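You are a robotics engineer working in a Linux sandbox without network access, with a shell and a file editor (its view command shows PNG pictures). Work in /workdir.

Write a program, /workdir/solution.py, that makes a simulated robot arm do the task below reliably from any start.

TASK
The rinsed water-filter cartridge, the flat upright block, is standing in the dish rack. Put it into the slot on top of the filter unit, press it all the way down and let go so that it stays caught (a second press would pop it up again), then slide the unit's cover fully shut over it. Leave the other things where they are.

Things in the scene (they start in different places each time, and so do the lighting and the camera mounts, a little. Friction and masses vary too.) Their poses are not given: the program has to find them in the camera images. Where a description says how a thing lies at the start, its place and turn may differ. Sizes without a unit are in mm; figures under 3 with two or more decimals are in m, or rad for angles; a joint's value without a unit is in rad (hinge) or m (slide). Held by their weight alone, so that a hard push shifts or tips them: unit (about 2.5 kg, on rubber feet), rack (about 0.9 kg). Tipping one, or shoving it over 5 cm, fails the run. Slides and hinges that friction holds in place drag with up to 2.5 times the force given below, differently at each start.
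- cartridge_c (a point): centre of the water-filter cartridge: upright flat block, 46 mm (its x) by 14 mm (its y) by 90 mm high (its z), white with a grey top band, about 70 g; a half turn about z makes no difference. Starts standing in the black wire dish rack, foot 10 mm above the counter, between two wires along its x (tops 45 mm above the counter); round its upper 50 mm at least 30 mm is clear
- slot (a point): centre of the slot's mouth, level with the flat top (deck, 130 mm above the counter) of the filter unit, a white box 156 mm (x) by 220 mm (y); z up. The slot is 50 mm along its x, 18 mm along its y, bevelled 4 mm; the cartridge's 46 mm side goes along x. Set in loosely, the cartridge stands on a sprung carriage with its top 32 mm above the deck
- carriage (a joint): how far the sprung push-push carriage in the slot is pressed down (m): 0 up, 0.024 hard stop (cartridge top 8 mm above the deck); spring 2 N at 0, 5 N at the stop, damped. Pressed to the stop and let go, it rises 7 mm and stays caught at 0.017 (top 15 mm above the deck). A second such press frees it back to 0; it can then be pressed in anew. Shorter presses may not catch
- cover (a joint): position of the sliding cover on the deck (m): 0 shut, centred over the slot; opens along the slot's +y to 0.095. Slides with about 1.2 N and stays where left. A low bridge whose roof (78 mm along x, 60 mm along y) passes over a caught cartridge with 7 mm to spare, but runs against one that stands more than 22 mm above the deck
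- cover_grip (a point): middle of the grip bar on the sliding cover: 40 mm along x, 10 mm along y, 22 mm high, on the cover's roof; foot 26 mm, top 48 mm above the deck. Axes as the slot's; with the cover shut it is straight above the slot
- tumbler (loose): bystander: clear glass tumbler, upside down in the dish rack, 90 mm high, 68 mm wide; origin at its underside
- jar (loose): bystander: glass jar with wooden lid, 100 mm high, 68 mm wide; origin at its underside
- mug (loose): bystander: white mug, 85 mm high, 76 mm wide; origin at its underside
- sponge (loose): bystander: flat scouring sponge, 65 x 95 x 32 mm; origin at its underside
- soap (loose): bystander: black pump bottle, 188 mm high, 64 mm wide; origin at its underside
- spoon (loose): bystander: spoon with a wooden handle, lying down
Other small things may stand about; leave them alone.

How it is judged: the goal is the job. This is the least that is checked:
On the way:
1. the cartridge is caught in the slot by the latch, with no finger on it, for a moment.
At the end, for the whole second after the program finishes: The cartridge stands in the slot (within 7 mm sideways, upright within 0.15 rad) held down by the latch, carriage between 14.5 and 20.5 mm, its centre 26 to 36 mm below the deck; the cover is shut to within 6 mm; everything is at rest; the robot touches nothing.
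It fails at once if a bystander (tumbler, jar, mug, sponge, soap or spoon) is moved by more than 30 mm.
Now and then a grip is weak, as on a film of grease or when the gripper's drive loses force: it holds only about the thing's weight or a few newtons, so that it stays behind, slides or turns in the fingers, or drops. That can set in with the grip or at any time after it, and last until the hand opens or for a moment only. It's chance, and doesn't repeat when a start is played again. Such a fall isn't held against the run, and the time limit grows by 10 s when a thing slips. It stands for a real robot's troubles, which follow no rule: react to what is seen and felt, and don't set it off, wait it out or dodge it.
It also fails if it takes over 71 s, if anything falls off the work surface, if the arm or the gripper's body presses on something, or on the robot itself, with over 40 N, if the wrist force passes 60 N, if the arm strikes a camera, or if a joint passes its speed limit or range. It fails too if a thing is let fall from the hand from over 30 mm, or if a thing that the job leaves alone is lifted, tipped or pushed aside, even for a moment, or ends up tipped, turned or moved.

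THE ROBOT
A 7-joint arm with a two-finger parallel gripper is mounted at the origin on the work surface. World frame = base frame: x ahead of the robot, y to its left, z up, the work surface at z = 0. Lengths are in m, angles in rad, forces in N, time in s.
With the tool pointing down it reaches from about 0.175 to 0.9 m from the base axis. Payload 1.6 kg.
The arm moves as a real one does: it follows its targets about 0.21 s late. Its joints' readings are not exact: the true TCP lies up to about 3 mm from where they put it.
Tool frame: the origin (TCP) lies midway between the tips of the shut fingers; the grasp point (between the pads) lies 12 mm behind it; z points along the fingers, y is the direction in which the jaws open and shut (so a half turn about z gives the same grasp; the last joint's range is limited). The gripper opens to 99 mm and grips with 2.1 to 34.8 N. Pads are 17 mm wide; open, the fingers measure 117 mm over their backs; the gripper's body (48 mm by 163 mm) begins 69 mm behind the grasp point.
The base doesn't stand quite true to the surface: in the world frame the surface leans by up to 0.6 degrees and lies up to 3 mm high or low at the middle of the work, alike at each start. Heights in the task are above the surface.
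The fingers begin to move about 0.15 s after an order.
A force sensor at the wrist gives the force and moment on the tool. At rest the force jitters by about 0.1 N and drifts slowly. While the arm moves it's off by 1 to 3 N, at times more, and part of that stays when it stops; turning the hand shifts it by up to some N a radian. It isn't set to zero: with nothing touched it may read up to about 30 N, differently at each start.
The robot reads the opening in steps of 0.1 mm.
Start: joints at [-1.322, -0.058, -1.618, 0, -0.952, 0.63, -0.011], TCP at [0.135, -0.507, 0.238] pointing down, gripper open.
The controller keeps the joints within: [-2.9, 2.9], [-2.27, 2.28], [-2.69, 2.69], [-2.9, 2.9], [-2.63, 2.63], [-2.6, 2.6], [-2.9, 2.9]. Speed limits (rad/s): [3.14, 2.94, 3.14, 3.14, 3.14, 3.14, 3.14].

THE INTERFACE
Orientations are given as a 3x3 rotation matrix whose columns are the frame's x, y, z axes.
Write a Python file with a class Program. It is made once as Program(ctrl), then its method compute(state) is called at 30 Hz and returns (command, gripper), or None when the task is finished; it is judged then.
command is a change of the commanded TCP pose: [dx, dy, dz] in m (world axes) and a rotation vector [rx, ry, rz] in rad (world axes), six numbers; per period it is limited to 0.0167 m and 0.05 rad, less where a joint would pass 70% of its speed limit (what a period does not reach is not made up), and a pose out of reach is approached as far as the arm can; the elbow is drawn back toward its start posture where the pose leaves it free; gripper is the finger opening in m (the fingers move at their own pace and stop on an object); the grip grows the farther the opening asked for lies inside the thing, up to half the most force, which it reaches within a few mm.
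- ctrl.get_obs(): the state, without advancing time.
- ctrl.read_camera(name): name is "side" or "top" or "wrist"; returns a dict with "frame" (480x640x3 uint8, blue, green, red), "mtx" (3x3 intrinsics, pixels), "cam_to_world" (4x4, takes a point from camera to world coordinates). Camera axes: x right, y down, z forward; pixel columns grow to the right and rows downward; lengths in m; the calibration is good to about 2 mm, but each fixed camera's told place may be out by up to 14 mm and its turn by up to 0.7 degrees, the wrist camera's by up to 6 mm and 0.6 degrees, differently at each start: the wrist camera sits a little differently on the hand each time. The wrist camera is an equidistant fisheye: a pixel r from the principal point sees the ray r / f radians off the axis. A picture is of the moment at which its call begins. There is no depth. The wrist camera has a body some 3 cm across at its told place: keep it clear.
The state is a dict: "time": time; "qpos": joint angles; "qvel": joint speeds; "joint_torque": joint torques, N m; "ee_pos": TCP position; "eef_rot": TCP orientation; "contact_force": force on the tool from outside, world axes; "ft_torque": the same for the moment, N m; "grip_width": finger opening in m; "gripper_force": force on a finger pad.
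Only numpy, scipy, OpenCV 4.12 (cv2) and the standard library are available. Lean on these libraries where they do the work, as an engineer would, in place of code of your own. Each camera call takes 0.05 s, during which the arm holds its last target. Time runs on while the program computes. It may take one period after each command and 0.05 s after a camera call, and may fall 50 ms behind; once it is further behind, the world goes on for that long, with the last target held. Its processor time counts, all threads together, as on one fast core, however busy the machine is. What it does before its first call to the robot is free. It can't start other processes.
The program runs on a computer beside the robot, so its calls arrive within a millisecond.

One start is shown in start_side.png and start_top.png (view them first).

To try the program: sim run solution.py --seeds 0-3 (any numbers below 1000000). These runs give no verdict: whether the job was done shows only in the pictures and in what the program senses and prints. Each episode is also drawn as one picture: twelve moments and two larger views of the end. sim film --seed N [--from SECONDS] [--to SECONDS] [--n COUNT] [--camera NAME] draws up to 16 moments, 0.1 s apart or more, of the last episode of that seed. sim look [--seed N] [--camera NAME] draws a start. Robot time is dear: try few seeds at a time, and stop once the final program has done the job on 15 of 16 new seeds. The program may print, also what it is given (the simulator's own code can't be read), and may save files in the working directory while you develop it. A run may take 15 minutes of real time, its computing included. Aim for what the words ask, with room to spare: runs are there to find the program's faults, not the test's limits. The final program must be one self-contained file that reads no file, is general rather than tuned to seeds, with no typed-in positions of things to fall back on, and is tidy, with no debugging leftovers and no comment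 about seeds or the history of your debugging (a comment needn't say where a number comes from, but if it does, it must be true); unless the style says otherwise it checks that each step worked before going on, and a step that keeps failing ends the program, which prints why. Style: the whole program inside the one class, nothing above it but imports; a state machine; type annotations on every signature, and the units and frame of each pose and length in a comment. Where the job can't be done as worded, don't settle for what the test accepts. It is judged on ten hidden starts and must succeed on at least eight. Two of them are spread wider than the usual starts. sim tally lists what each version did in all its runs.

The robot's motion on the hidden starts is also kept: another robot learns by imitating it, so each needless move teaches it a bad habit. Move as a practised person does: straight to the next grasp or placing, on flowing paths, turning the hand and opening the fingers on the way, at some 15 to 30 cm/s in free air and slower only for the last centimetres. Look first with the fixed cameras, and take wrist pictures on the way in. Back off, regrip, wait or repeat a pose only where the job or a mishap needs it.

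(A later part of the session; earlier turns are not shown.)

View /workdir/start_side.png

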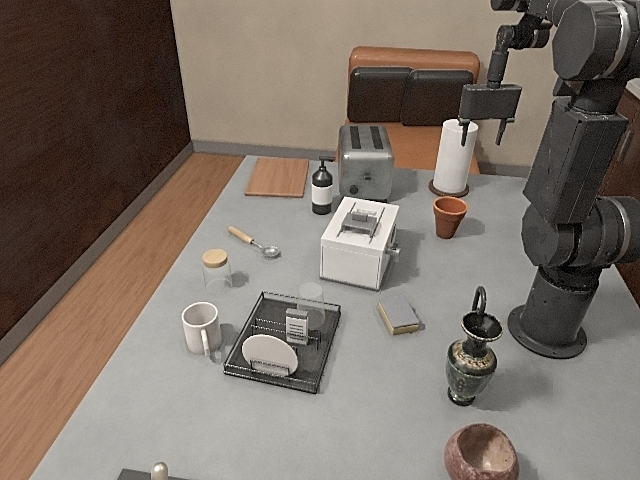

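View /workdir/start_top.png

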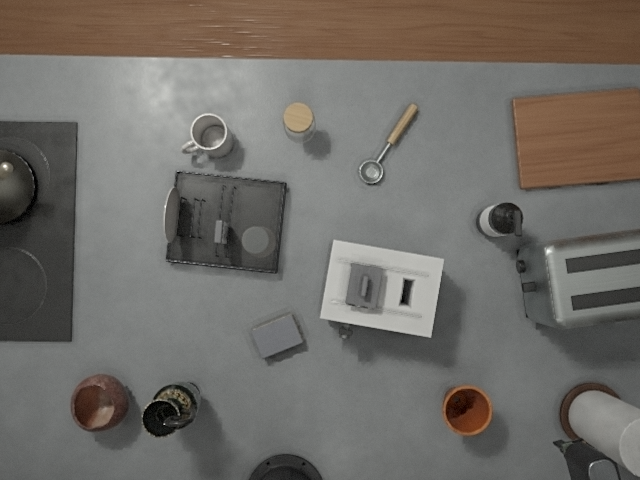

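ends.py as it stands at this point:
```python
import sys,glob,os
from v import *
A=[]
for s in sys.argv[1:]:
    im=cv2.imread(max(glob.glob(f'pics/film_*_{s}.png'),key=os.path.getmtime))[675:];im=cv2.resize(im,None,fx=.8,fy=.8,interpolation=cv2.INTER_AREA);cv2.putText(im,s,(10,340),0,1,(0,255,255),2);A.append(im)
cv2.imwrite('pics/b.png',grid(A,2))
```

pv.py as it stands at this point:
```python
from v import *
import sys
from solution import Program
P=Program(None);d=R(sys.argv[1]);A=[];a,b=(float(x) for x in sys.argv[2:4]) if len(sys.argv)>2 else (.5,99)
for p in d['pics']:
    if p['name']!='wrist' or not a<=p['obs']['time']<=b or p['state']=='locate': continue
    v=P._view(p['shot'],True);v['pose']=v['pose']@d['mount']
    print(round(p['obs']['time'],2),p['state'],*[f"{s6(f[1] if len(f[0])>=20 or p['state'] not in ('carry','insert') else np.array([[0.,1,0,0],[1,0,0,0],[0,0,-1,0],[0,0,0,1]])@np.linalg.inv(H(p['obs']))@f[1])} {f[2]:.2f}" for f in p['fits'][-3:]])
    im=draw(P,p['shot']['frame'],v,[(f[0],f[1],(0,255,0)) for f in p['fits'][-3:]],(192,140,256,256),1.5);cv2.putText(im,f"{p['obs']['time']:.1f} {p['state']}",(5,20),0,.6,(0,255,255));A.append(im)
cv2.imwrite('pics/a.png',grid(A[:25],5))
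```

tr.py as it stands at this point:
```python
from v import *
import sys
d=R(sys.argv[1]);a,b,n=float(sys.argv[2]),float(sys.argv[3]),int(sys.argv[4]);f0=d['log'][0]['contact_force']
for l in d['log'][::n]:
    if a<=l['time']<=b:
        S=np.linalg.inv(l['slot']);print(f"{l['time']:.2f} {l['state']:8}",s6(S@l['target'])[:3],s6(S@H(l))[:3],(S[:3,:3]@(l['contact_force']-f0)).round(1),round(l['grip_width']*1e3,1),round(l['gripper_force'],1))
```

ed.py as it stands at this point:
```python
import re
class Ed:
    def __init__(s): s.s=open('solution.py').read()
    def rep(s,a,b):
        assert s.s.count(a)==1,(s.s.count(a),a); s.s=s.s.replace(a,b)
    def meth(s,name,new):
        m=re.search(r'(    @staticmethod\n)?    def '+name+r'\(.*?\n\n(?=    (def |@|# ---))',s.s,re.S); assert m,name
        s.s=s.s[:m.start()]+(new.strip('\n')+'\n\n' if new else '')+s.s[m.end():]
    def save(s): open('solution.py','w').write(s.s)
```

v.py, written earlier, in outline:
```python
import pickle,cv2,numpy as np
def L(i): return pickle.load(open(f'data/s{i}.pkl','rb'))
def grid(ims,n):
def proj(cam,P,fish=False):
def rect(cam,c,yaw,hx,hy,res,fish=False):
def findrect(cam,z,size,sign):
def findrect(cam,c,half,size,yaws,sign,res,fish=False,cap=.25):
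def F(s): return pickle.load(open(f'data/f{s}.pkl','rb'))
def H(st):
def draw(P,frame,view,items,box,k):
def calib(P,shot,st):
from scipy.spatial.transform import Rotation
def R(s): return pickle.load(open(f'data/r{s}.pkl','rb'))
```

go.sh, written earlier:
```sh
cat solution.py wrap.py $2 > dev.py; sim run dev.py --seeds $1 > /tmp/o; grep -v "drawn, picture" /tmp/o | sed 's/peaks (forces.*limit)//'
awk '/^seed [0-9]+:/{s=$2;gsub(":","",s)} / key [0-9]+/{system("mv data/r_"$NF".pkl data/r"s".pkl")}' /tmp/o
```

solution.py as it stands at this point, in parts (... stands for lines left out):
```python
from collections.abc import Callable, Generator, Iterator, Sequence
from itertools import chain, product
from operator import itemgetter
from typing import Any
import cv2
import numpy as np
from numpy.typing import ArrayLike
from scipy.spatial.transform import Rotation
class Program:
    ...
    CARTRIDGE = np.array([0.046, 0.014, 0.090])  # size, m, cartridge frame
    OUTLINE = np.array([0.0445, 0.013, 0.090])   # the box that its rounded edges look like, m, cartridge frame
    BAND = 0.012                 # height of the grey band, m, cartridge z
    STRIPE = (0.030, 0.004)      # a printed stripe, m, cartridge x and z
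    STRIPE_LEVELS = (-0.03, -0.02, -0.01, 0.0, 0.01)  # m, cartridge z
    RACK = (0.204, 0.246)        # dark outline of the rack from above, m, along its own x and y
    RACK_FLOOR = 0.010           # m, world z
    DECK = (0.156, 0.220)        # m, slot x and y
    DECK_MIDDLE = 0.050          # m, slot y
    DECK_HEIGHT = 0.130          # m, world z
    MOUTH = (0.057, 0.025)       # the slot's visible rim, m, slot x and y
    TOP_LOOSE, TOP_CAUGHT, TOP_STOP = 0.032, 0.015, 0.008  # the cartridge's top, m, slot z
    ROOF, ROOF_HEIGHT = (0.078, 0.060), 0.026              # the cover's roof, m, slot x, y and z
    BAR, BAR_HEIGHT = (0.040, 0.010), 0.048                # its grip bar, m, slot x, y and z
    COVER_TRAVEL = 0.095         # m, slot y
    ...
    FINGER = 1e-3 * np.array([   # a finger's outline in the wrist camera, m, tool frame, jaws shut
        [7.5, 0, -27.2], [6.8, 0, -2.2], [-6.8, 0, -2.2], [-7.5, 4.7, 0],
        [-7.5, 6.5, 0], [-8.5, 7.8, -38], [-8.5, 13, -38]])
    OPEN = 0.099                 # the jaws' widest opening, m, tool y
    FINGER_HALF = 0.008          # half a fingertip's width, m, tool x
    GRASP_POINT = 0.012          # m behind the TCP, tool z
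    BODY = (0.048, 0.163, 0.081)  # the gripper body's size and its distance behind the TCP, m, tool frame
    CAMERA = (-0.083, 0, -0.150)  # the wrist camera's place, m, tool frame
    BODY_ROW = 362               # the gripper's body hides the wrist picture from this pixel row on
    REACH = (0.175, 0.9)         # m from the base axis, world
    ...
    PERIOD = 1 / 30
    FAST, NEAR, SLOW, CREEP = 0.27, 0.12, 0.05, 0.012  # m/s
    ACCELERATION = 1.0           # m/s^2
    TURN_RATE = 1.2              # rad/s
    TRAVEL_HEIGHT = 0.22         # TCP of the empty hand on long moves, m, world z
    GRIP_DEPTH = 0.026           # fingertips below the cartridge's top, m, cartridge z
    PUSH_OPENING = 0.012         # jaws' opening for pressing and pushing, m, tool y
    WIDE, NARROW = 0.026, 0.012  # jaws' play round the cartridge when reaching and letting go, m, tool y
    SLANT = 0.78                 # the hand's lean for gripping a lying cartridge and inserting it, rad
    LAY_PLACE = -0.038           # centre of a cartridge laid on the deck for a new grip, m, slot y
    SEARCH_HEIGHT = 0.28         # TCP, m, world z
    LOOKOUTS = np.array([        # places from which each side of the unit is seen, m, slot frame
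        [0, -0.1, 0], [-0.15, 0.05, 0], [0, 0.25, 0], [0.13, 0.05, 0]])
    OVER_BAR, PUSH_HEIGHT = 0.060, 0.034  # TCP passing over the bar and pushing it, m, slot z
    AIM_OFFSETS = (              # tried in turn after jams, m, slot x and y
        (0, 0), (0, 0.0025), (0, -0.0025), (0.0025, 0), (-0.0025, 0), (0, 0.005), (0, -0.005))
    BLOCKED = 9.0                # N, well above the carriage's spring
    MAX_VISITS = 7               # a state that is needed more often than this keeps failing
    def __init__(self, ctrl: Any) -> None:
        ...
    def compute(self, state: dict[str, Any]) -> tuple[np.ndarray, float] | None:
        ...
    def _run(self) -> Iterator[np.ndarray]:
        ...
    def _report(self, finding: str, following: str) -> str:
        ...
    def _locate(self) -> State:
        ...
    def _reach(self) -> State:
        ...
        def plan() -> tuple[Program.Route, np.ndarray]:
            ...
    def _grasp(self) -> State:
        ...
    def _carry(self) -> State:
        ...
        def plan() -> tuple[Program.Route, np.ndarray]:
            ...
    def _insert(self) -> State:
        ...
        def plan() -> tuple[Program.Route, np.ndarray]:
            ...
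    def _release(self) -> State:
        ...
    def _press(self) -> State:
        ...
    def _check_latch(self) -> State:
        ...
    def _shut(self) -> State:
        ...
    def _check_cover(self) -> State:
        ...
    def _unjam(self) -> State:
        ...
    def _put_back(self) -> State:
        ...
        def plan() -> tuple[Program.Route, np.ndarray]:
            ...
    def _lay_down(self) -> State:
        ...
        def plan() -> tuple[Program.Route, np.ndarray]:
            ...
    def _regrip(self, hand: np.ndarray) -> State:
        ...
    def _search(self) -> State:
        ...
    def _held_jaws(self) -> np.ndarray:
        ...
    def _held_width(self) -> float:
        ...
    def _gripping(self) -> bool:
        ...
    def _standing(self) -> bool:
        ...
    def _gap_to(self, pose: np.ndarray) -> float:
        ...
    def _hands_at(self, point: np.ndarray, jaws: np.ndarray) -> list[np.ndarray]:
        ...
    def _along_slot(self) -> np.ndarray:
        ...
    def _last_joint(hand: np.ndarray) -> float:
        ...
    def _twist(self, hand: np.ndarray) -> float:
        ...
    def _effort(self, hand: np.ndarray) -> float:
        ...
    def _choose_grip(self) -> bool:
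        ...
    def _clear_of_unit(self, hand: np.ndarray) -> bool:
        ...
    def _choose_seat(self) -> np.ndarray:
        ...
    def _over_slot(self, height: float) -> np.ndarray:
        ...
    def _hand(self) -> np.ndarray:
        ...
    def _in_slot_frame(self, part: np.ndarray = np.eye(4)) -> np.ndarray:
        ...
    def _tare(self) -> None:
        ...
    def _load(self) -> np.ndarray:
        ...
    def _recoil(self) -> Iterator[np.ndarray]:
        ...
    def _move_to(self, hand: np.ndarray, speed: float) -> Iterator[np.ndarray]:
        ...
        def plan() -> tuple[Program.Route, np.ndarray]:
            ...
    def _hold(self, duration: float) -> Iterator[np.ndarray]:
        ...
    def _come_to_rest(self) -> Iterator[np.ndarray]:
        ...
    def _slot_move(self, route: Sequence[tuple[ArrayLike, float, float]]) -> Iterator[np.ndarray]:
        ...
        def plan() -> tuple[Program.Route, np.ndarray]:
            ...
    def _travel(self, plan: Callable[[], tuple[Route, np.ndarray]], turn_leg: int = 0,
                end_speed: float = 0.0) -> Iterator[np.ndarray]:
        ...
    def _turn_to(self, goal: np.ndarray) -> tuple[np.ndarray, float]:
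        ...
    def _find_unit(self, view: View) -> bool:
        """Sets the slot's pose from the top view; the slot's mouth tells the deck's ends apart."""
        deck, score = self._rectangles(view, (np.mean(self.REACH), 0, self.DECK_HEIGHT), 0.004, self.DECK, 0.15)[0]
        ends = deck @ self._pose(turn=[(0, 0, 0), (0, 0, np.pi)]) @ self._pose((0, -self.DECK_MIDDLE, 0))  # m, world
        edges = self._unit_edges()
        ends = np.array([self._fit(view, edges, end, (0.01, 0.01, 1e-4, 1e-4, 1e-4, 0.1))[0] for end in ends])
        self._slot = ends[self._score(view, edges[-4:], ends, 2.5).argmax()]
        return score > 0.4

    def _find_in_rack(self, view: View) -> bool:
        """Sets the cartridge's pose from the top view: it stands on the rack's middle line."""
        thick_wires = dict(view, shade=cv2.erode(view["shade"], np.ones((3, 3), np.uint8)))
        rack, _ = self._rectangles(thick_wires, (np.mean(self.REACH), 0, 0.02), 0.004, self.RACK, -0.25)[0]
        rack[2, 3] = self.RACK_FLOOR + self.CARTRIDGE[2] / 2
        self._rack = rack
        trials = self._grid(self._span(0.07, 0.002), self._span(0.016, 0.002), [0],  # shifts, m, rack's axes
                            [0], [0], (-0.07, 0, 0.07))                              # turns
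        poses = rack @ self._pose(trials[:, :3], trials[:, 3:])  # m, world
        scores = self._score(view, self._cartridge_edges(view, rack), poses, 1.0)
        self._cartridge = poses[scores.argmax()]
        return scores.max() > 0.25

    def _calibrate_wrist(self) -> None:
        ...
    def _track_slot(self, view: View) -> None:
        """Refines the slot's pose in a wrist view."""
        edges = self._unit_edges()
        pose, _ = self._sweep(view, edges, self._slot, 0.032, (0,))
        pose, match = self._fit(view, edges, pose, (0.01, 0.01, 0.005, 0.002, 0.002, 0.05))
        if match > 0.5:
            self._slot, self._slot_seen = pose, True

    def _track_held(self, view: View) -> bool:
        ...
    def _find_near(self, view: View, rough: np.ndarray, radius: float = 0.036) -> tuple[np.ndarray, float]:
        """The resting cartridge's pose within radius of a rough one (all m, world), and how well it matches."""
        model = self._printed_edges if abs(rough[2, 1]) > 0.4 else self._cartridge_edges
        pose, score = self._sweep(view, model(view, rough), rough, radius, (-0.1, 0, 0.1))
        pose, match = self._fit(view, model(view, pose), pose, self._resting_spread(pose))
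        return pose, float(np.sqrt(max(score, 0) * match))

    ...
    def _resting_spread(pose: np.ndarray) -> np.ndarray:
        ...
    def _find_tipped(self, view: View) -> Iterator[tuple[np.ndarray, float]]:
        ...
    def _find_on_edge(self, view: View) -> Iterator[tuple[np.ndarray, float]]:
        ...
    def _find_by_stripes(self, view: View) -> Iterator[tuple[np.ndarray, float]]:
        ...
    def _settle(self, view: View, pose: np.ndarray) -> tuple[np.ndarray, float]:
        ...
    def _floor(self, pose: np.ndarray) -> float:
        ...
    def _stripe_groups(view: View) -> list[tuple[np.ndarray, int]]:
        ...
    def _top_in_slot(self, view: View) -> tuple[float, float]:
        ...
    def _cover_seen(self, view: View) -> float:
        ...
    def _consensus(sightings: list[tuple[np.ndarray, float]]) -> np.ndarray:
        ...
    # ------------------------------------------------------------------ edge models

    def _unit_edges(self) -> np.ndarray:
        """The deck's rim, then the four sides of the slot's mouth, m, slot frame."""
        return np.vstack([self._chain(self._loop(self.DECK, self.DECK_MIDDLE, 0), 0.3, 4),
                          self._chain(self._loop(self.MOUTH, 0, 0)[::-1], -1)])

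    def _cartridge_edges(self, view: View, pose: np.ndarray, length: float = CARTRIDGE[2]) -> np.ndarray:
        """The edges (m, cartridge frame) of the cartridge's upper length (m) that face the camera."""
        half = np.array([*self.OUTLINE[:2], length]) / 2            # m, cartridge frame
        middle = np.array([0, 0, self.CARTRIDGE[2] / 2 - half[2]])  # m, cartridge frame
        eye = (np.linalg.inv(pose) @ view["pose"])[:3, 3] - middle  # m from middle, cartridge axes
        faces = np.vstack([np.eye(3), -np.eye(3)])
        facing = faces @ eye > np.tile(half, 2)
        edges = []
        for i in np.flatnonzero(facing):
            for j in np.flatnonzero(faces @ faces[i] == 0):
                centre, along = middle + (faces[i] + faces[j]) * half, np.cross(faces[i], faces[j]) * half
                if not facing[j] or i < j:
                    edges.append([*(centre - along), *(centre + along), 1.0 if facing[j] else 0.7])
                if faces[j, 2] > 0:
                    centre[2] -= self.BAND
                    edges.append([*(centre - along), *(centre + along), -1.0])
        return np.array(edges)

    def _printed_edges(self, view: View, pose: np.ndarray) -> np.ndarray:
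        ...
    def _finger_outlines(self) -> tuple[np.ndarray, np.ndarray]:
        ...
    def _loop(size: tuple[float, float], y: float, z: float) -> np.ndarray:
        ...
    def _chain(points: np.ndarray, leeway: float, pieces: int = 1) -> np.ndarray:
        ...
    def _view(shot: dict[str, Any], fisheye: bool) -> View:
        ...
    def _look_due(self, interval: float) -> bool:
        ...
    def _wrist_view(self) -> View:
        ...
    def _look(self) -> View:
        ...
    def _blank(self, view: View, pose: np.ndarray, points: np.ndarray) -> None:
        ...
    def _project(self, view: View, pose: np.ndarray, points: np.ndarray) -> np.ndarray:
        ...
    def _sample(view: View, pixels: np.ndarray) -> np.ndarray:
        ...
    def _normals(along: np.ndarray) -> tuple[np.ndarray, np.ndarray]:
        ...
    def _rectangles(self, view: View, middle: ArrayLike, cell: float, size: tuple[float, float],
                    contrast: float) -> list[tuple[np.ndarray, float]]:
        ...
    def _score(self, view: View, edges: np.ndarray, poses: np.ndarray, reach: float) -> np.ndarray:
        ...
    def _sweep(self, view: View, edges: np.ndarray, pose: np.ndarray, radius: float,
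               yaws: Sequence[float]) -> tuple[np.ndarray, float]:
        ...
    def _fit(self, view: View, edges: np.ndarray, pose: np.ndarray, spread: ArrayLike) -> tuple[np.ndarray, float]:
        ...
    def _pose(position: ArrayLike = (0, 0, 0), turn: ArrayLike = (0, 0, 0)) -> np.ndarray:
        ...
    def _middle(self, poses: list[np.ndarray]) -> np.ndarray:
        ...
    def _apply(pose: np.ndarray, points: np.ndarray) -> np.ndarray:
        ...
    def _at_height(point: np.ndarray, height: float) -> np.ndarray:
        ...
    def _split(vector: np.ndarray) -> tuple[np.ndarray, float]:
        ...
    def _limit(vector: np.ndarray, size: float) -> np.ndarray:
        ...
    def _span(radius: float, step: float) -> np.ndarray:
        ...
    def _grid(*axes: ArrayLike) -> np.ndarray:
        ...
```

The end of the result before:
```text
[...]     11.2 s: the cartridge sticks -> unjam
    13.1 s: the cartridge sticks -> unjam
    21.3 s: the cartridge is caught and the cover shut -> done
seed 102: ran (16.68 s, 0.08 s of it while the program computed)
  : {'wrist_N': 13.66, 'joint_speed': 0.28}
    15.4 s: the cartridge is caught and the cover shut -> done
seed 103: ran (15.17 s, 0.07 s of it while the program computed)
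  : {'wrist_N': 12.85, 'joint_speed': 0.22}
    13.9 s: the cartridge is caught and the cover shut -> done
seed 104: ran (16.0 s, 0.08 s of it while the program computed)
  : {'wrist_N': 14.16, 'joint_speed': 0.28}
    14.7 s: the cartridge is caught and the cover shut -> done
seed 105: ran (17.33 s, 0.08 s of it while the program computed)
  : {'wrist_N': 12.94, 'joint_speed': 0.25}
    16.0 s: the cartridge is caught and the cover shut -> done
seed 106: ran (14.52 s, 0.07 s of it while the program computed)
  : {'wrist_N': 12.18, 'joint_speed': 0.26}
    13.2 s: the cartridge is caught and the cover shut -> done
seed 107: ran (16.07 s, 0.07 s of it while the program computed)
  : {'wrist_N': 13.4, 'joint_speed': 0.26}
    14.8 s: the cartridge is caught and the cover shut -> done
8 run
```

```bash
cd /workdir; python3 ends.py 100 101 102 103 104 105 106 107; cp pics/b.png pics/c.png; sh go.sh 101; python3 pv.py 101 0.1 10 | cut -c1-190; python3 tr.py 101 6.6 7.5 2
```

View /workdir/pics/a.png

```text
seed 101: ran (22.9 s, 0.07 s of it while the program computed)
  : {'wrist_N': 18.5, 'joint_speed': 0.28}
  printed:
    7.3 s: the cartridge sticks -> unjam
    9.2 s: the cartridge sticks -> unjam
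    11.2 s: the cartridge sticks -> unjam
    13.1 s: the cartridge sticks -> unjam
    21.4 s: the cartridge is caught and the cover shut -> done
    locate@0.0 reach@0.0 grasp@3.5 carry@3.9 insert@6.7 unjam@7.3 insert@8.6 unjam@9.2 insert@10.6 unjam@11.2 insert@12.5 unjam@13.1 insert@14.5 release@15.8 press@16.3 [stop 8.3] check_latch@17.6 [top 0.015 0.47] shut@18.9 check_cover@20.6 [cover felt -0.9 seen 2.0] key 698975
1 run
0.28 reach [-2.   1.3 -6.3 -0.  -0.  -0.1] 0.67
0.6 reach [-0.1  2.3 -0.5 -0.  -0.  -0.2] 0.91
0.92 reach [-0.1  2.3 -0.3 -0.1 -0.  -0.2] 0.98
1.23 reach [-0.   2.3 -0.4 -0.1 -0.  -0.1] 0.93
1.55 reach [ 0.4  2.8  1.4  0.   0.  -0. ] 0.65
2.1 reach [ 508.7 -158.3   55.7    0.    -0.    27.9] 0.89
2.32 reach [ 508.2 -159.1   56.8   -0.1    0.    28.5] 0.78
2.53 reach [ 508.1 -159.3   57.    -0.1   -0.    28. ] 1.00
2.75 reach [ 508.4 -159.6   57.4   -0.1   -0.    27.8] 1.00
2.97 reach [ 508.5 -159.4   57.4    0.    -0.    27.8] 0.98
3.88 carry [  -0.1   -0.7   11.6 -127.  -127.    -0.7] 0.80
4.2 carry [ -0.1  -0.1  12.3 127.1 127.2  -0.3] 0.88
4.52 carry [  -0.1   -0.2   12.3 -127.2 -127.2   -0.1] 0.88
4.83 carry [  -0.1   -0.1   12.3 -127.2 -127.2   -0.2] 0.88
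5.15 carry [  -0.1   -0.    12.1 -127.1 -127.1   -0.3] 0.88
5.47 carry [  -0.2    0.1   11.9 -127.1 -127.1   -0.3] 0.87
5.78 carry [  -0.2    0.1   11.9 -127.  -127.1   -0.4] 0.87
6.07 carry [  -0.1    0.    12.3 -127.1 -127.2   -0.3] 0.74 [554.8 174.3 133.7   0.   -0.   -5.3] 0.65
6.28 carry [  -0.     0.    12.2 -127.1 -127.1   -0.5] 0.72 [556.3 188.7 134.2   0.   -0.   -5.6] 0.77
6.5 carry [  -0.1    0.    12.1 -127.  -127.    -0.6] 0.79 [557.  196.  134.1   0.   -0.   -5.7] 0.66
8.22 unjam [ 557.   196.5  259.7 -133.4 -120.7   -0. ] 0.79 [557.4 198.7 133.9   0.   -0.   -5.6] 0.71
6.65 carry    [ 0.2  0.1 80.6] [  0.   -6.5 103.7] [-0.1 -0.4 -0.2] 45.9 17.4
6.72 insert   [ 0.2  0.2 77.3] [ 0.1 -5.4 97.2] [ 0.1  0.3 -0.2] 45.9 17.4
6.78 insert   [ 0.2  0.3 73.9] [ 0.3 -3.6 90.7] [ 0.4  0.6 -0.9] 45.9 17.4
6.85 insert   [ 0.2  0.4 70.6] [ 0.1 -2.2 84.8] [-0.2  0.2 -0.2] 45.9 17.4
6.92 insert   [ 0.2  0.5 67.3] [ 0.1 -1.3 80. ] [ 0.1  0.1 -0.3] 45.9 17.4
6.98 insert   [ 0.2  0.6 64.7] [ 0.2 -0.7 76.1] [-0.   0.6 -0.9] 45.9 17.4
7.05 insert   [ 0.2  0.6 62.7] [ 0.3 -0.3 72.7] [ 0.4  0.4 -0.7] 45.9 17.4
7.12 insert   [ 0.2  0.6 60.7] [ 0.3 -0.1 69.5] [ 0.   0.1 -0.6] 45.9 17.4
7.18 insert   [ 0.2  0.6 58.7] [ 0.3  0.  66.8] [-0.1  0.1 -0.3] 45.9 17.4
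7.25 insert   [ 0.4  0.1 64.6] [ 0.4  0.1 64.6] [-1.5 -0.7 16.6] 45.9 17.3
7.32 unjam    [ 0.4  0.2 67.9] [ 0.6  0.3 64.5] [-3.6 -1.4 17. ] 45.9 17.4
7.38 unjam    [ 0.3  0.2 75.7] [ 0.6  0.3 64.5] [-3.1 -1.3 10.6] 45.9 17.4
7.45 unjam    [ 0.3  0.4 87.9] [ 0.7  0.4 64.8] [-0.2  0.1 -1.2] 45.9 17.4
```

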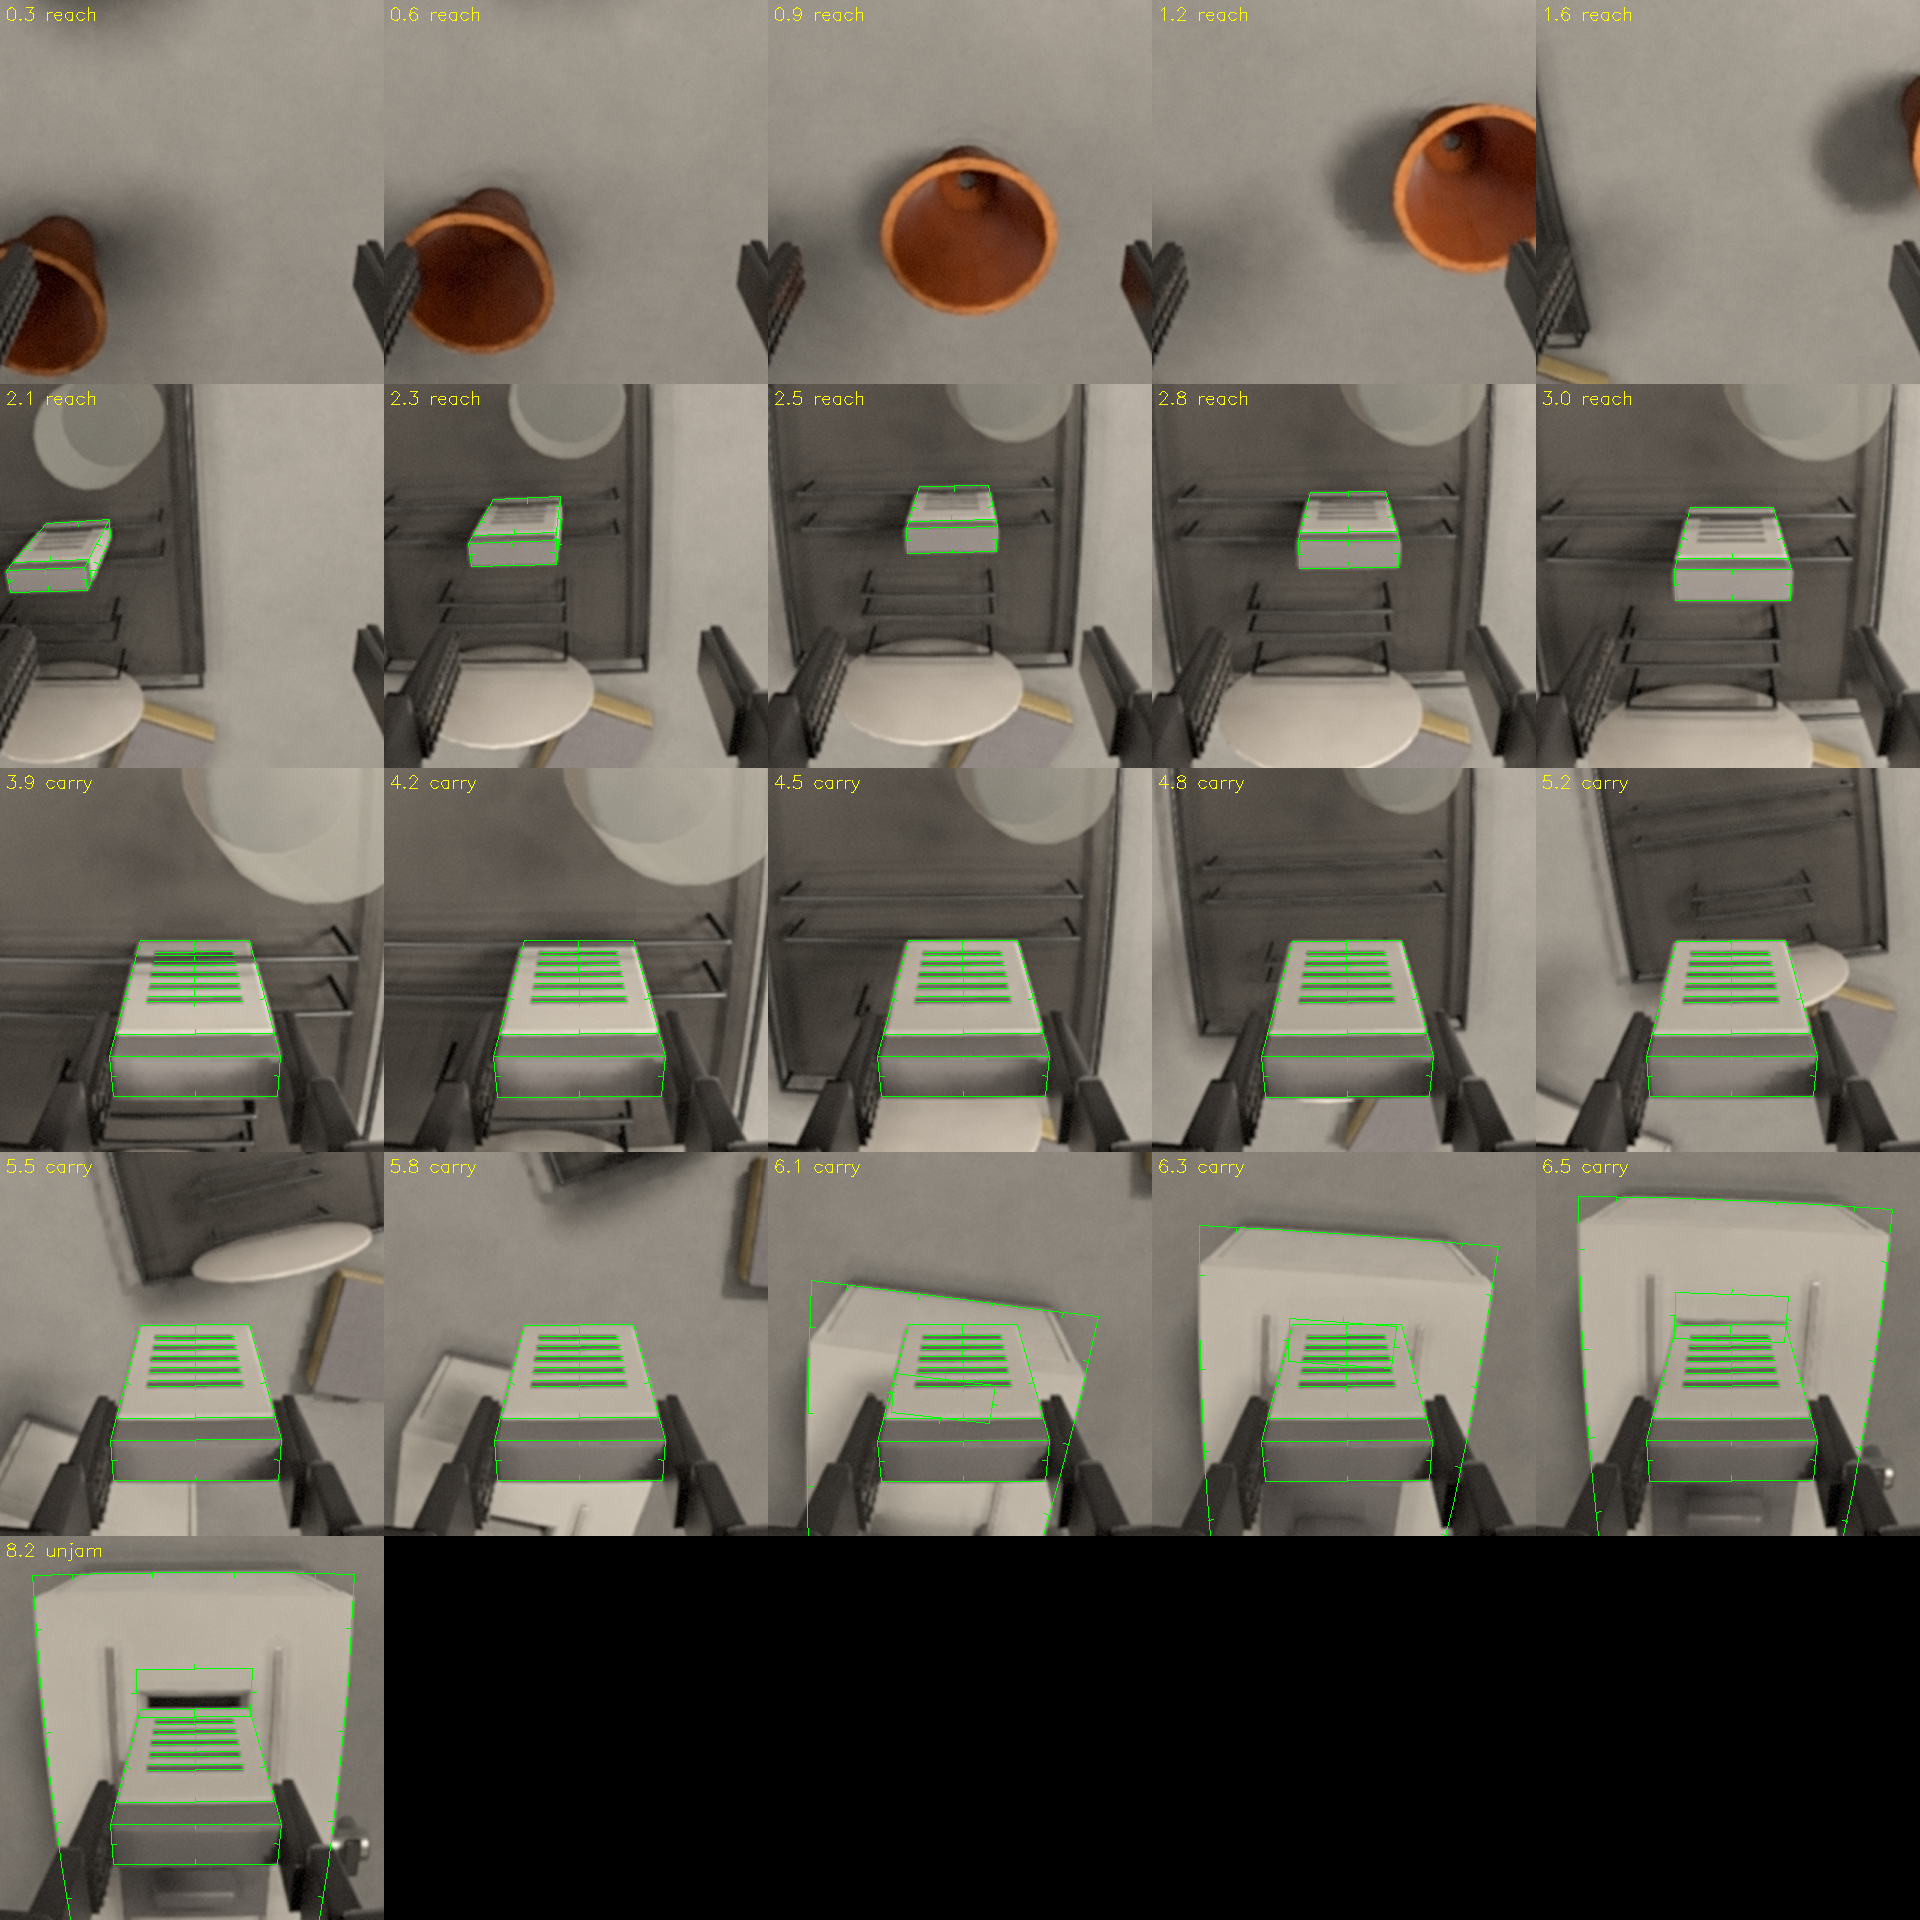

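```bash
cd /workdir; cp solution.py v_prev.py; cat > e11.py <<'E'
from ed import Ed
e=Ed()
e.meth('_unit_edges','''
    def _unit_edges(self, view: View, pose: np.ndarray) -> np.ndarray:
        """The edges of the unit and its slot (m, slot frame) that face the camera, at a slot pose (m, world)."""
        eye = (np.linalg.inv(pose) @ view["pose"])[:3, 3]  # m, slot frame
        box = self._box_edges(eye, np.array([0, self.DECK_MIDDLE, -self.WALL / 2]), np.array([*self.DECK, self.WALL]), 0.3)
        toward = np.array([np.sign(eye[1]), np.sign(eye[1]), 1])  # turns a loop's first side toward the camera
        mouth = self._loop(self.MOUTH, 0, 0) * toward
        throat = self._loop(self.THROAT, 0, -self.BEVEL) * toward
        return np.vstack([*(self._chain(edge[:6].reshape(2, 3), edge[6], 4 if edge[2] + edge[5] > -0.01 else 2) for edge in box),
                          self._chain(mouth[:0:-1], -1), self._chain(throat[1::-1], -1, 4)])

    @staticmethod
    def _box_edges(eye: np.ndarray, middle: np.ndarray, size: np.ndarray, leeway: float) -> np.ndarray:
        """The edges of a bright box that are seen from eye (all m, model frame); leeway is its outline's."""
        faces = np.vstack([np.eye(3), -np.eye(3)])
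        facing = faces @ (eye - middle) > np.tile(size / 2, 2)
        edges = []
        for i in np.flatnonzero(facing):
            for j in np.flatnonzero(faces @ faces[i] == 0):
                centre, along = middle + (faces[i] + faces[j]) * size / 2, np.cross(faces[i], faces[j]) * size / 2
                if not facing[j] or i < j:
                    edges.append([*(centre - along), *(centre + along), 1.0 if facing[j] else leeway])
        return np.reshape(edges, (-1, 7))
''')
e.meth('_cartridge_edges','''
    def _cartridge_edges(self, view: View, pose: np.ndarray, length: float = CARTRIDGE[2]) -> np.ndarray:
        """The edges (m, cartridge frame) of the cartridge's upper length (m) that face the camera."""
        top = self.CARTRIDGE[2] / 2                        # m, cartridge z
        eye = (np.linalg.inv(pose) @ view["pose"])[:3, 3]  # m, cartridge frame
        box = self._box_edges(eye, np.array([0, 0, top - length / 2]), np.array([*self.OUTLINE[:2], length]), 0.7)
        band = self._chain(self._loop(self.OUTLINE[:2], 0, top - self.BAND)[::-1], -1)
        outward = (band[:, :2] + band[:, 3:5]) / 2
        return np.vstack([box, band[((eye[:2] - outward) * outward).sum(1) > 0]])
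''')
e.rep("    MOUTH = (","    WALL = 0.122                 # height of the unit's white walls, m, slot z\n    THROAT, BEVEL = (0.050, 0.018), 0.004  # the slot below its bevel, m, slot x, y and z\n    MOUTH = (")
e.rep('''        edges = self._unit_edges()
        ends = np.array([self._fit(view, edges, end, (0.01, 0.01, 1e-4, 1e-4, 1e-4, 0.1))[0] for end in ends])
        self._slot = ends[self._score(view, edges[-4:], ends, 2.5).argmax()]''','''        rim = self._chain(self._loop(self.DECK, self.DECK_MIDDLE, 0), 0.3, 4)
        mouth = self._chain(self._loop(self.MOUTH, 0, 0)[::-1], -1)
        ends = np.array([self._fit(view, rim, end, (0.01, 0.01, 1e-4, 1e-4, 1e-4, 0.1))[0] for end in ends])
        self._slot = ends[self._score(view, mouth, ends, 2.5).argmax()]''')
e.rep("edges = self._unit_edges()\n","edges = self._unit_edges(view, self._slot)\n")
e.save()
E
python3 e11.py; cat > a9.py <<'E'
from v import *
import sys,v_prev
from solution import Program
class C:
    def read_camera(s,n): return s.p['shot']
    def get_obs(s): return s.p['obs']
c=C();P=Program(c);O=v_prev.Program(c);A=[]
for s in '101 4 5 6 d21 22 23 24 26 27 flip2 flip11 p0 q1 q3 q13'.split():
    d=R(s);P._mount=d['mount'];S=d['log'][-1]['slot'];P._find_unit(P._view(d['pics'][0]['shot'],False));o=[]
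    if s=='24': S=[l for l in d['log'] if l['state']=='insert'][0]['slot']
    for p in d['pics']:
        c.p=p;P._obs=p['obs']
        if p['state'] in('carry','unjam') and P._gap_to(S)<.1:
            v=P._look();l=min(d['log'],key=lambda l:abs(l['time']-p['obs']['time']));k=v['hand']@l['held']
            assert np.allclose(sorted(P._cartridge_edges(v,k).round(6).tolist()),sorted(O._cartridge_edges(v,k).round(6).tolist()))
            P._blank(v,k,P._grid(*np.outer(P.CARTRIDGE,(-.5,.5))));P._track_slot(v);o.append(s6(np.linalg.inv(S)@P._slot)[:3])
            if p['state']=='carry': im=draw(P,p['shot']['frame'],v,[(P._unit_edges(v,P._slot),P._slot,(0,255,0))],(200,110,240,200),2)
    print(s,*o[-7:]);A.append(im)
cv2.imwrite('pics/a.png',grid(A,4))
E
python3 a9.py
```

View /workdir/pics/a.png

```text
101 [-0.3  3.9 -0.3] [-0.2  3.1 -0.3] [-0.1  2.9 -0. ] [-0.1  2.8 -0.3] [-0.1  2.6 -0.5] [-0.   2.6 -0.2] [-0.1  2.5 -0.2]
4 [-0.3 -2.7 -0.2] [-0.1 -0.3  0.1] [ 0.  -0.4 -0.9] [ 0.   0.1 -0.4]
5 [ 0.1  0.8 -1.4] [ 0.2  0.4 -0.9] [ 0.1  0.2 -0.3] [-0.   0.3  0.1]
6 [-0.3 -0.1  0.3] [-0.2 -0.4 -0.4] [-0.1 -0.1 -0.2] [0.  0.1 0. ]
d21 [0.7 0.5 1.4] [ 0.6 -0.3  0.1] [ 0.5  0.4 -0.9] [ 0.4  1.9 -2.9] [ 0.3 -0.2  0.2] [ 0.3 -0.   0.3] [0.2 0.2 0.2]
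22 [ 0.2  0.3 -0.8] [-0.1  0.  -0.2] [-0.1  0.1 -0.4] [-0. -0. -0.]
23 [ 0.8 -1.   0.8] [ 0.5 -0.9  0.8] [ 0.5 -0.6  0.2] [ 0.3 -0.4  0.2] [ 0.1 -0.3  0.1] [-0. -0.  0.] [0.1 0.2 0.2]
24 [-0.4  1.4 -2.4] [ 0.1  0.3 -0.6] [-0.  -0.   0.2] [ 0.  -0.  -0.1]
26 [ 0.6 -3.6  2. ] [ 0.9 -1.9  0.9] [ 0.3 -0.1 -0.3] [ 0.   0.1 -0.2]
27 [ 0.3  0.8 -0.2] [ 0.2  0.9 -0.7] [ 0.1  0.8 -0.6] [ 0.1  0.8 -0.4] [0.2 0.4 0.4] [0.1 0.3 0.4] [0.2 0.2 0.3]
flip2 [ 0.3 -1.6 -0.1] [ 0.1 -1.3  0.1] [ 0.1 -0.9 -0.3] [-0.1 -0.9 -0.2] [ 0.  -0.8  0.2] [ 0.  -0.6  0.2]
flip11 [-0.1 -1.3  1. ] [ 0.1 -1.1  1.2] [ 0.2 -0.9  1.2] [-0.  -0.2  0.4]
p0 [-0.6  0.2 -0.6] [-0.2  0.3 -0.5] [-0.   0.3 -0.7]
q1 [ 0.8 -0.2 -0.8] [ 0.2 -0.4  0. ] [ 0.1 -0.4 -0.4] [ 0.1 -0.4 -0.1]
q3 [ 0.3 -0.  -1.6] [ 0.2 -0.2 -0.5] [ 0.  -0.3 -0.4] [-0.  -0.3  0. ]
q13 [-0.3 -1.1 -0.1] [-0.1 -0.7 -0. ] [-0.1 -0.6 -0.7] [ 0.1 -0.5  0. ] [-0.  -0.6 -0.3]
```

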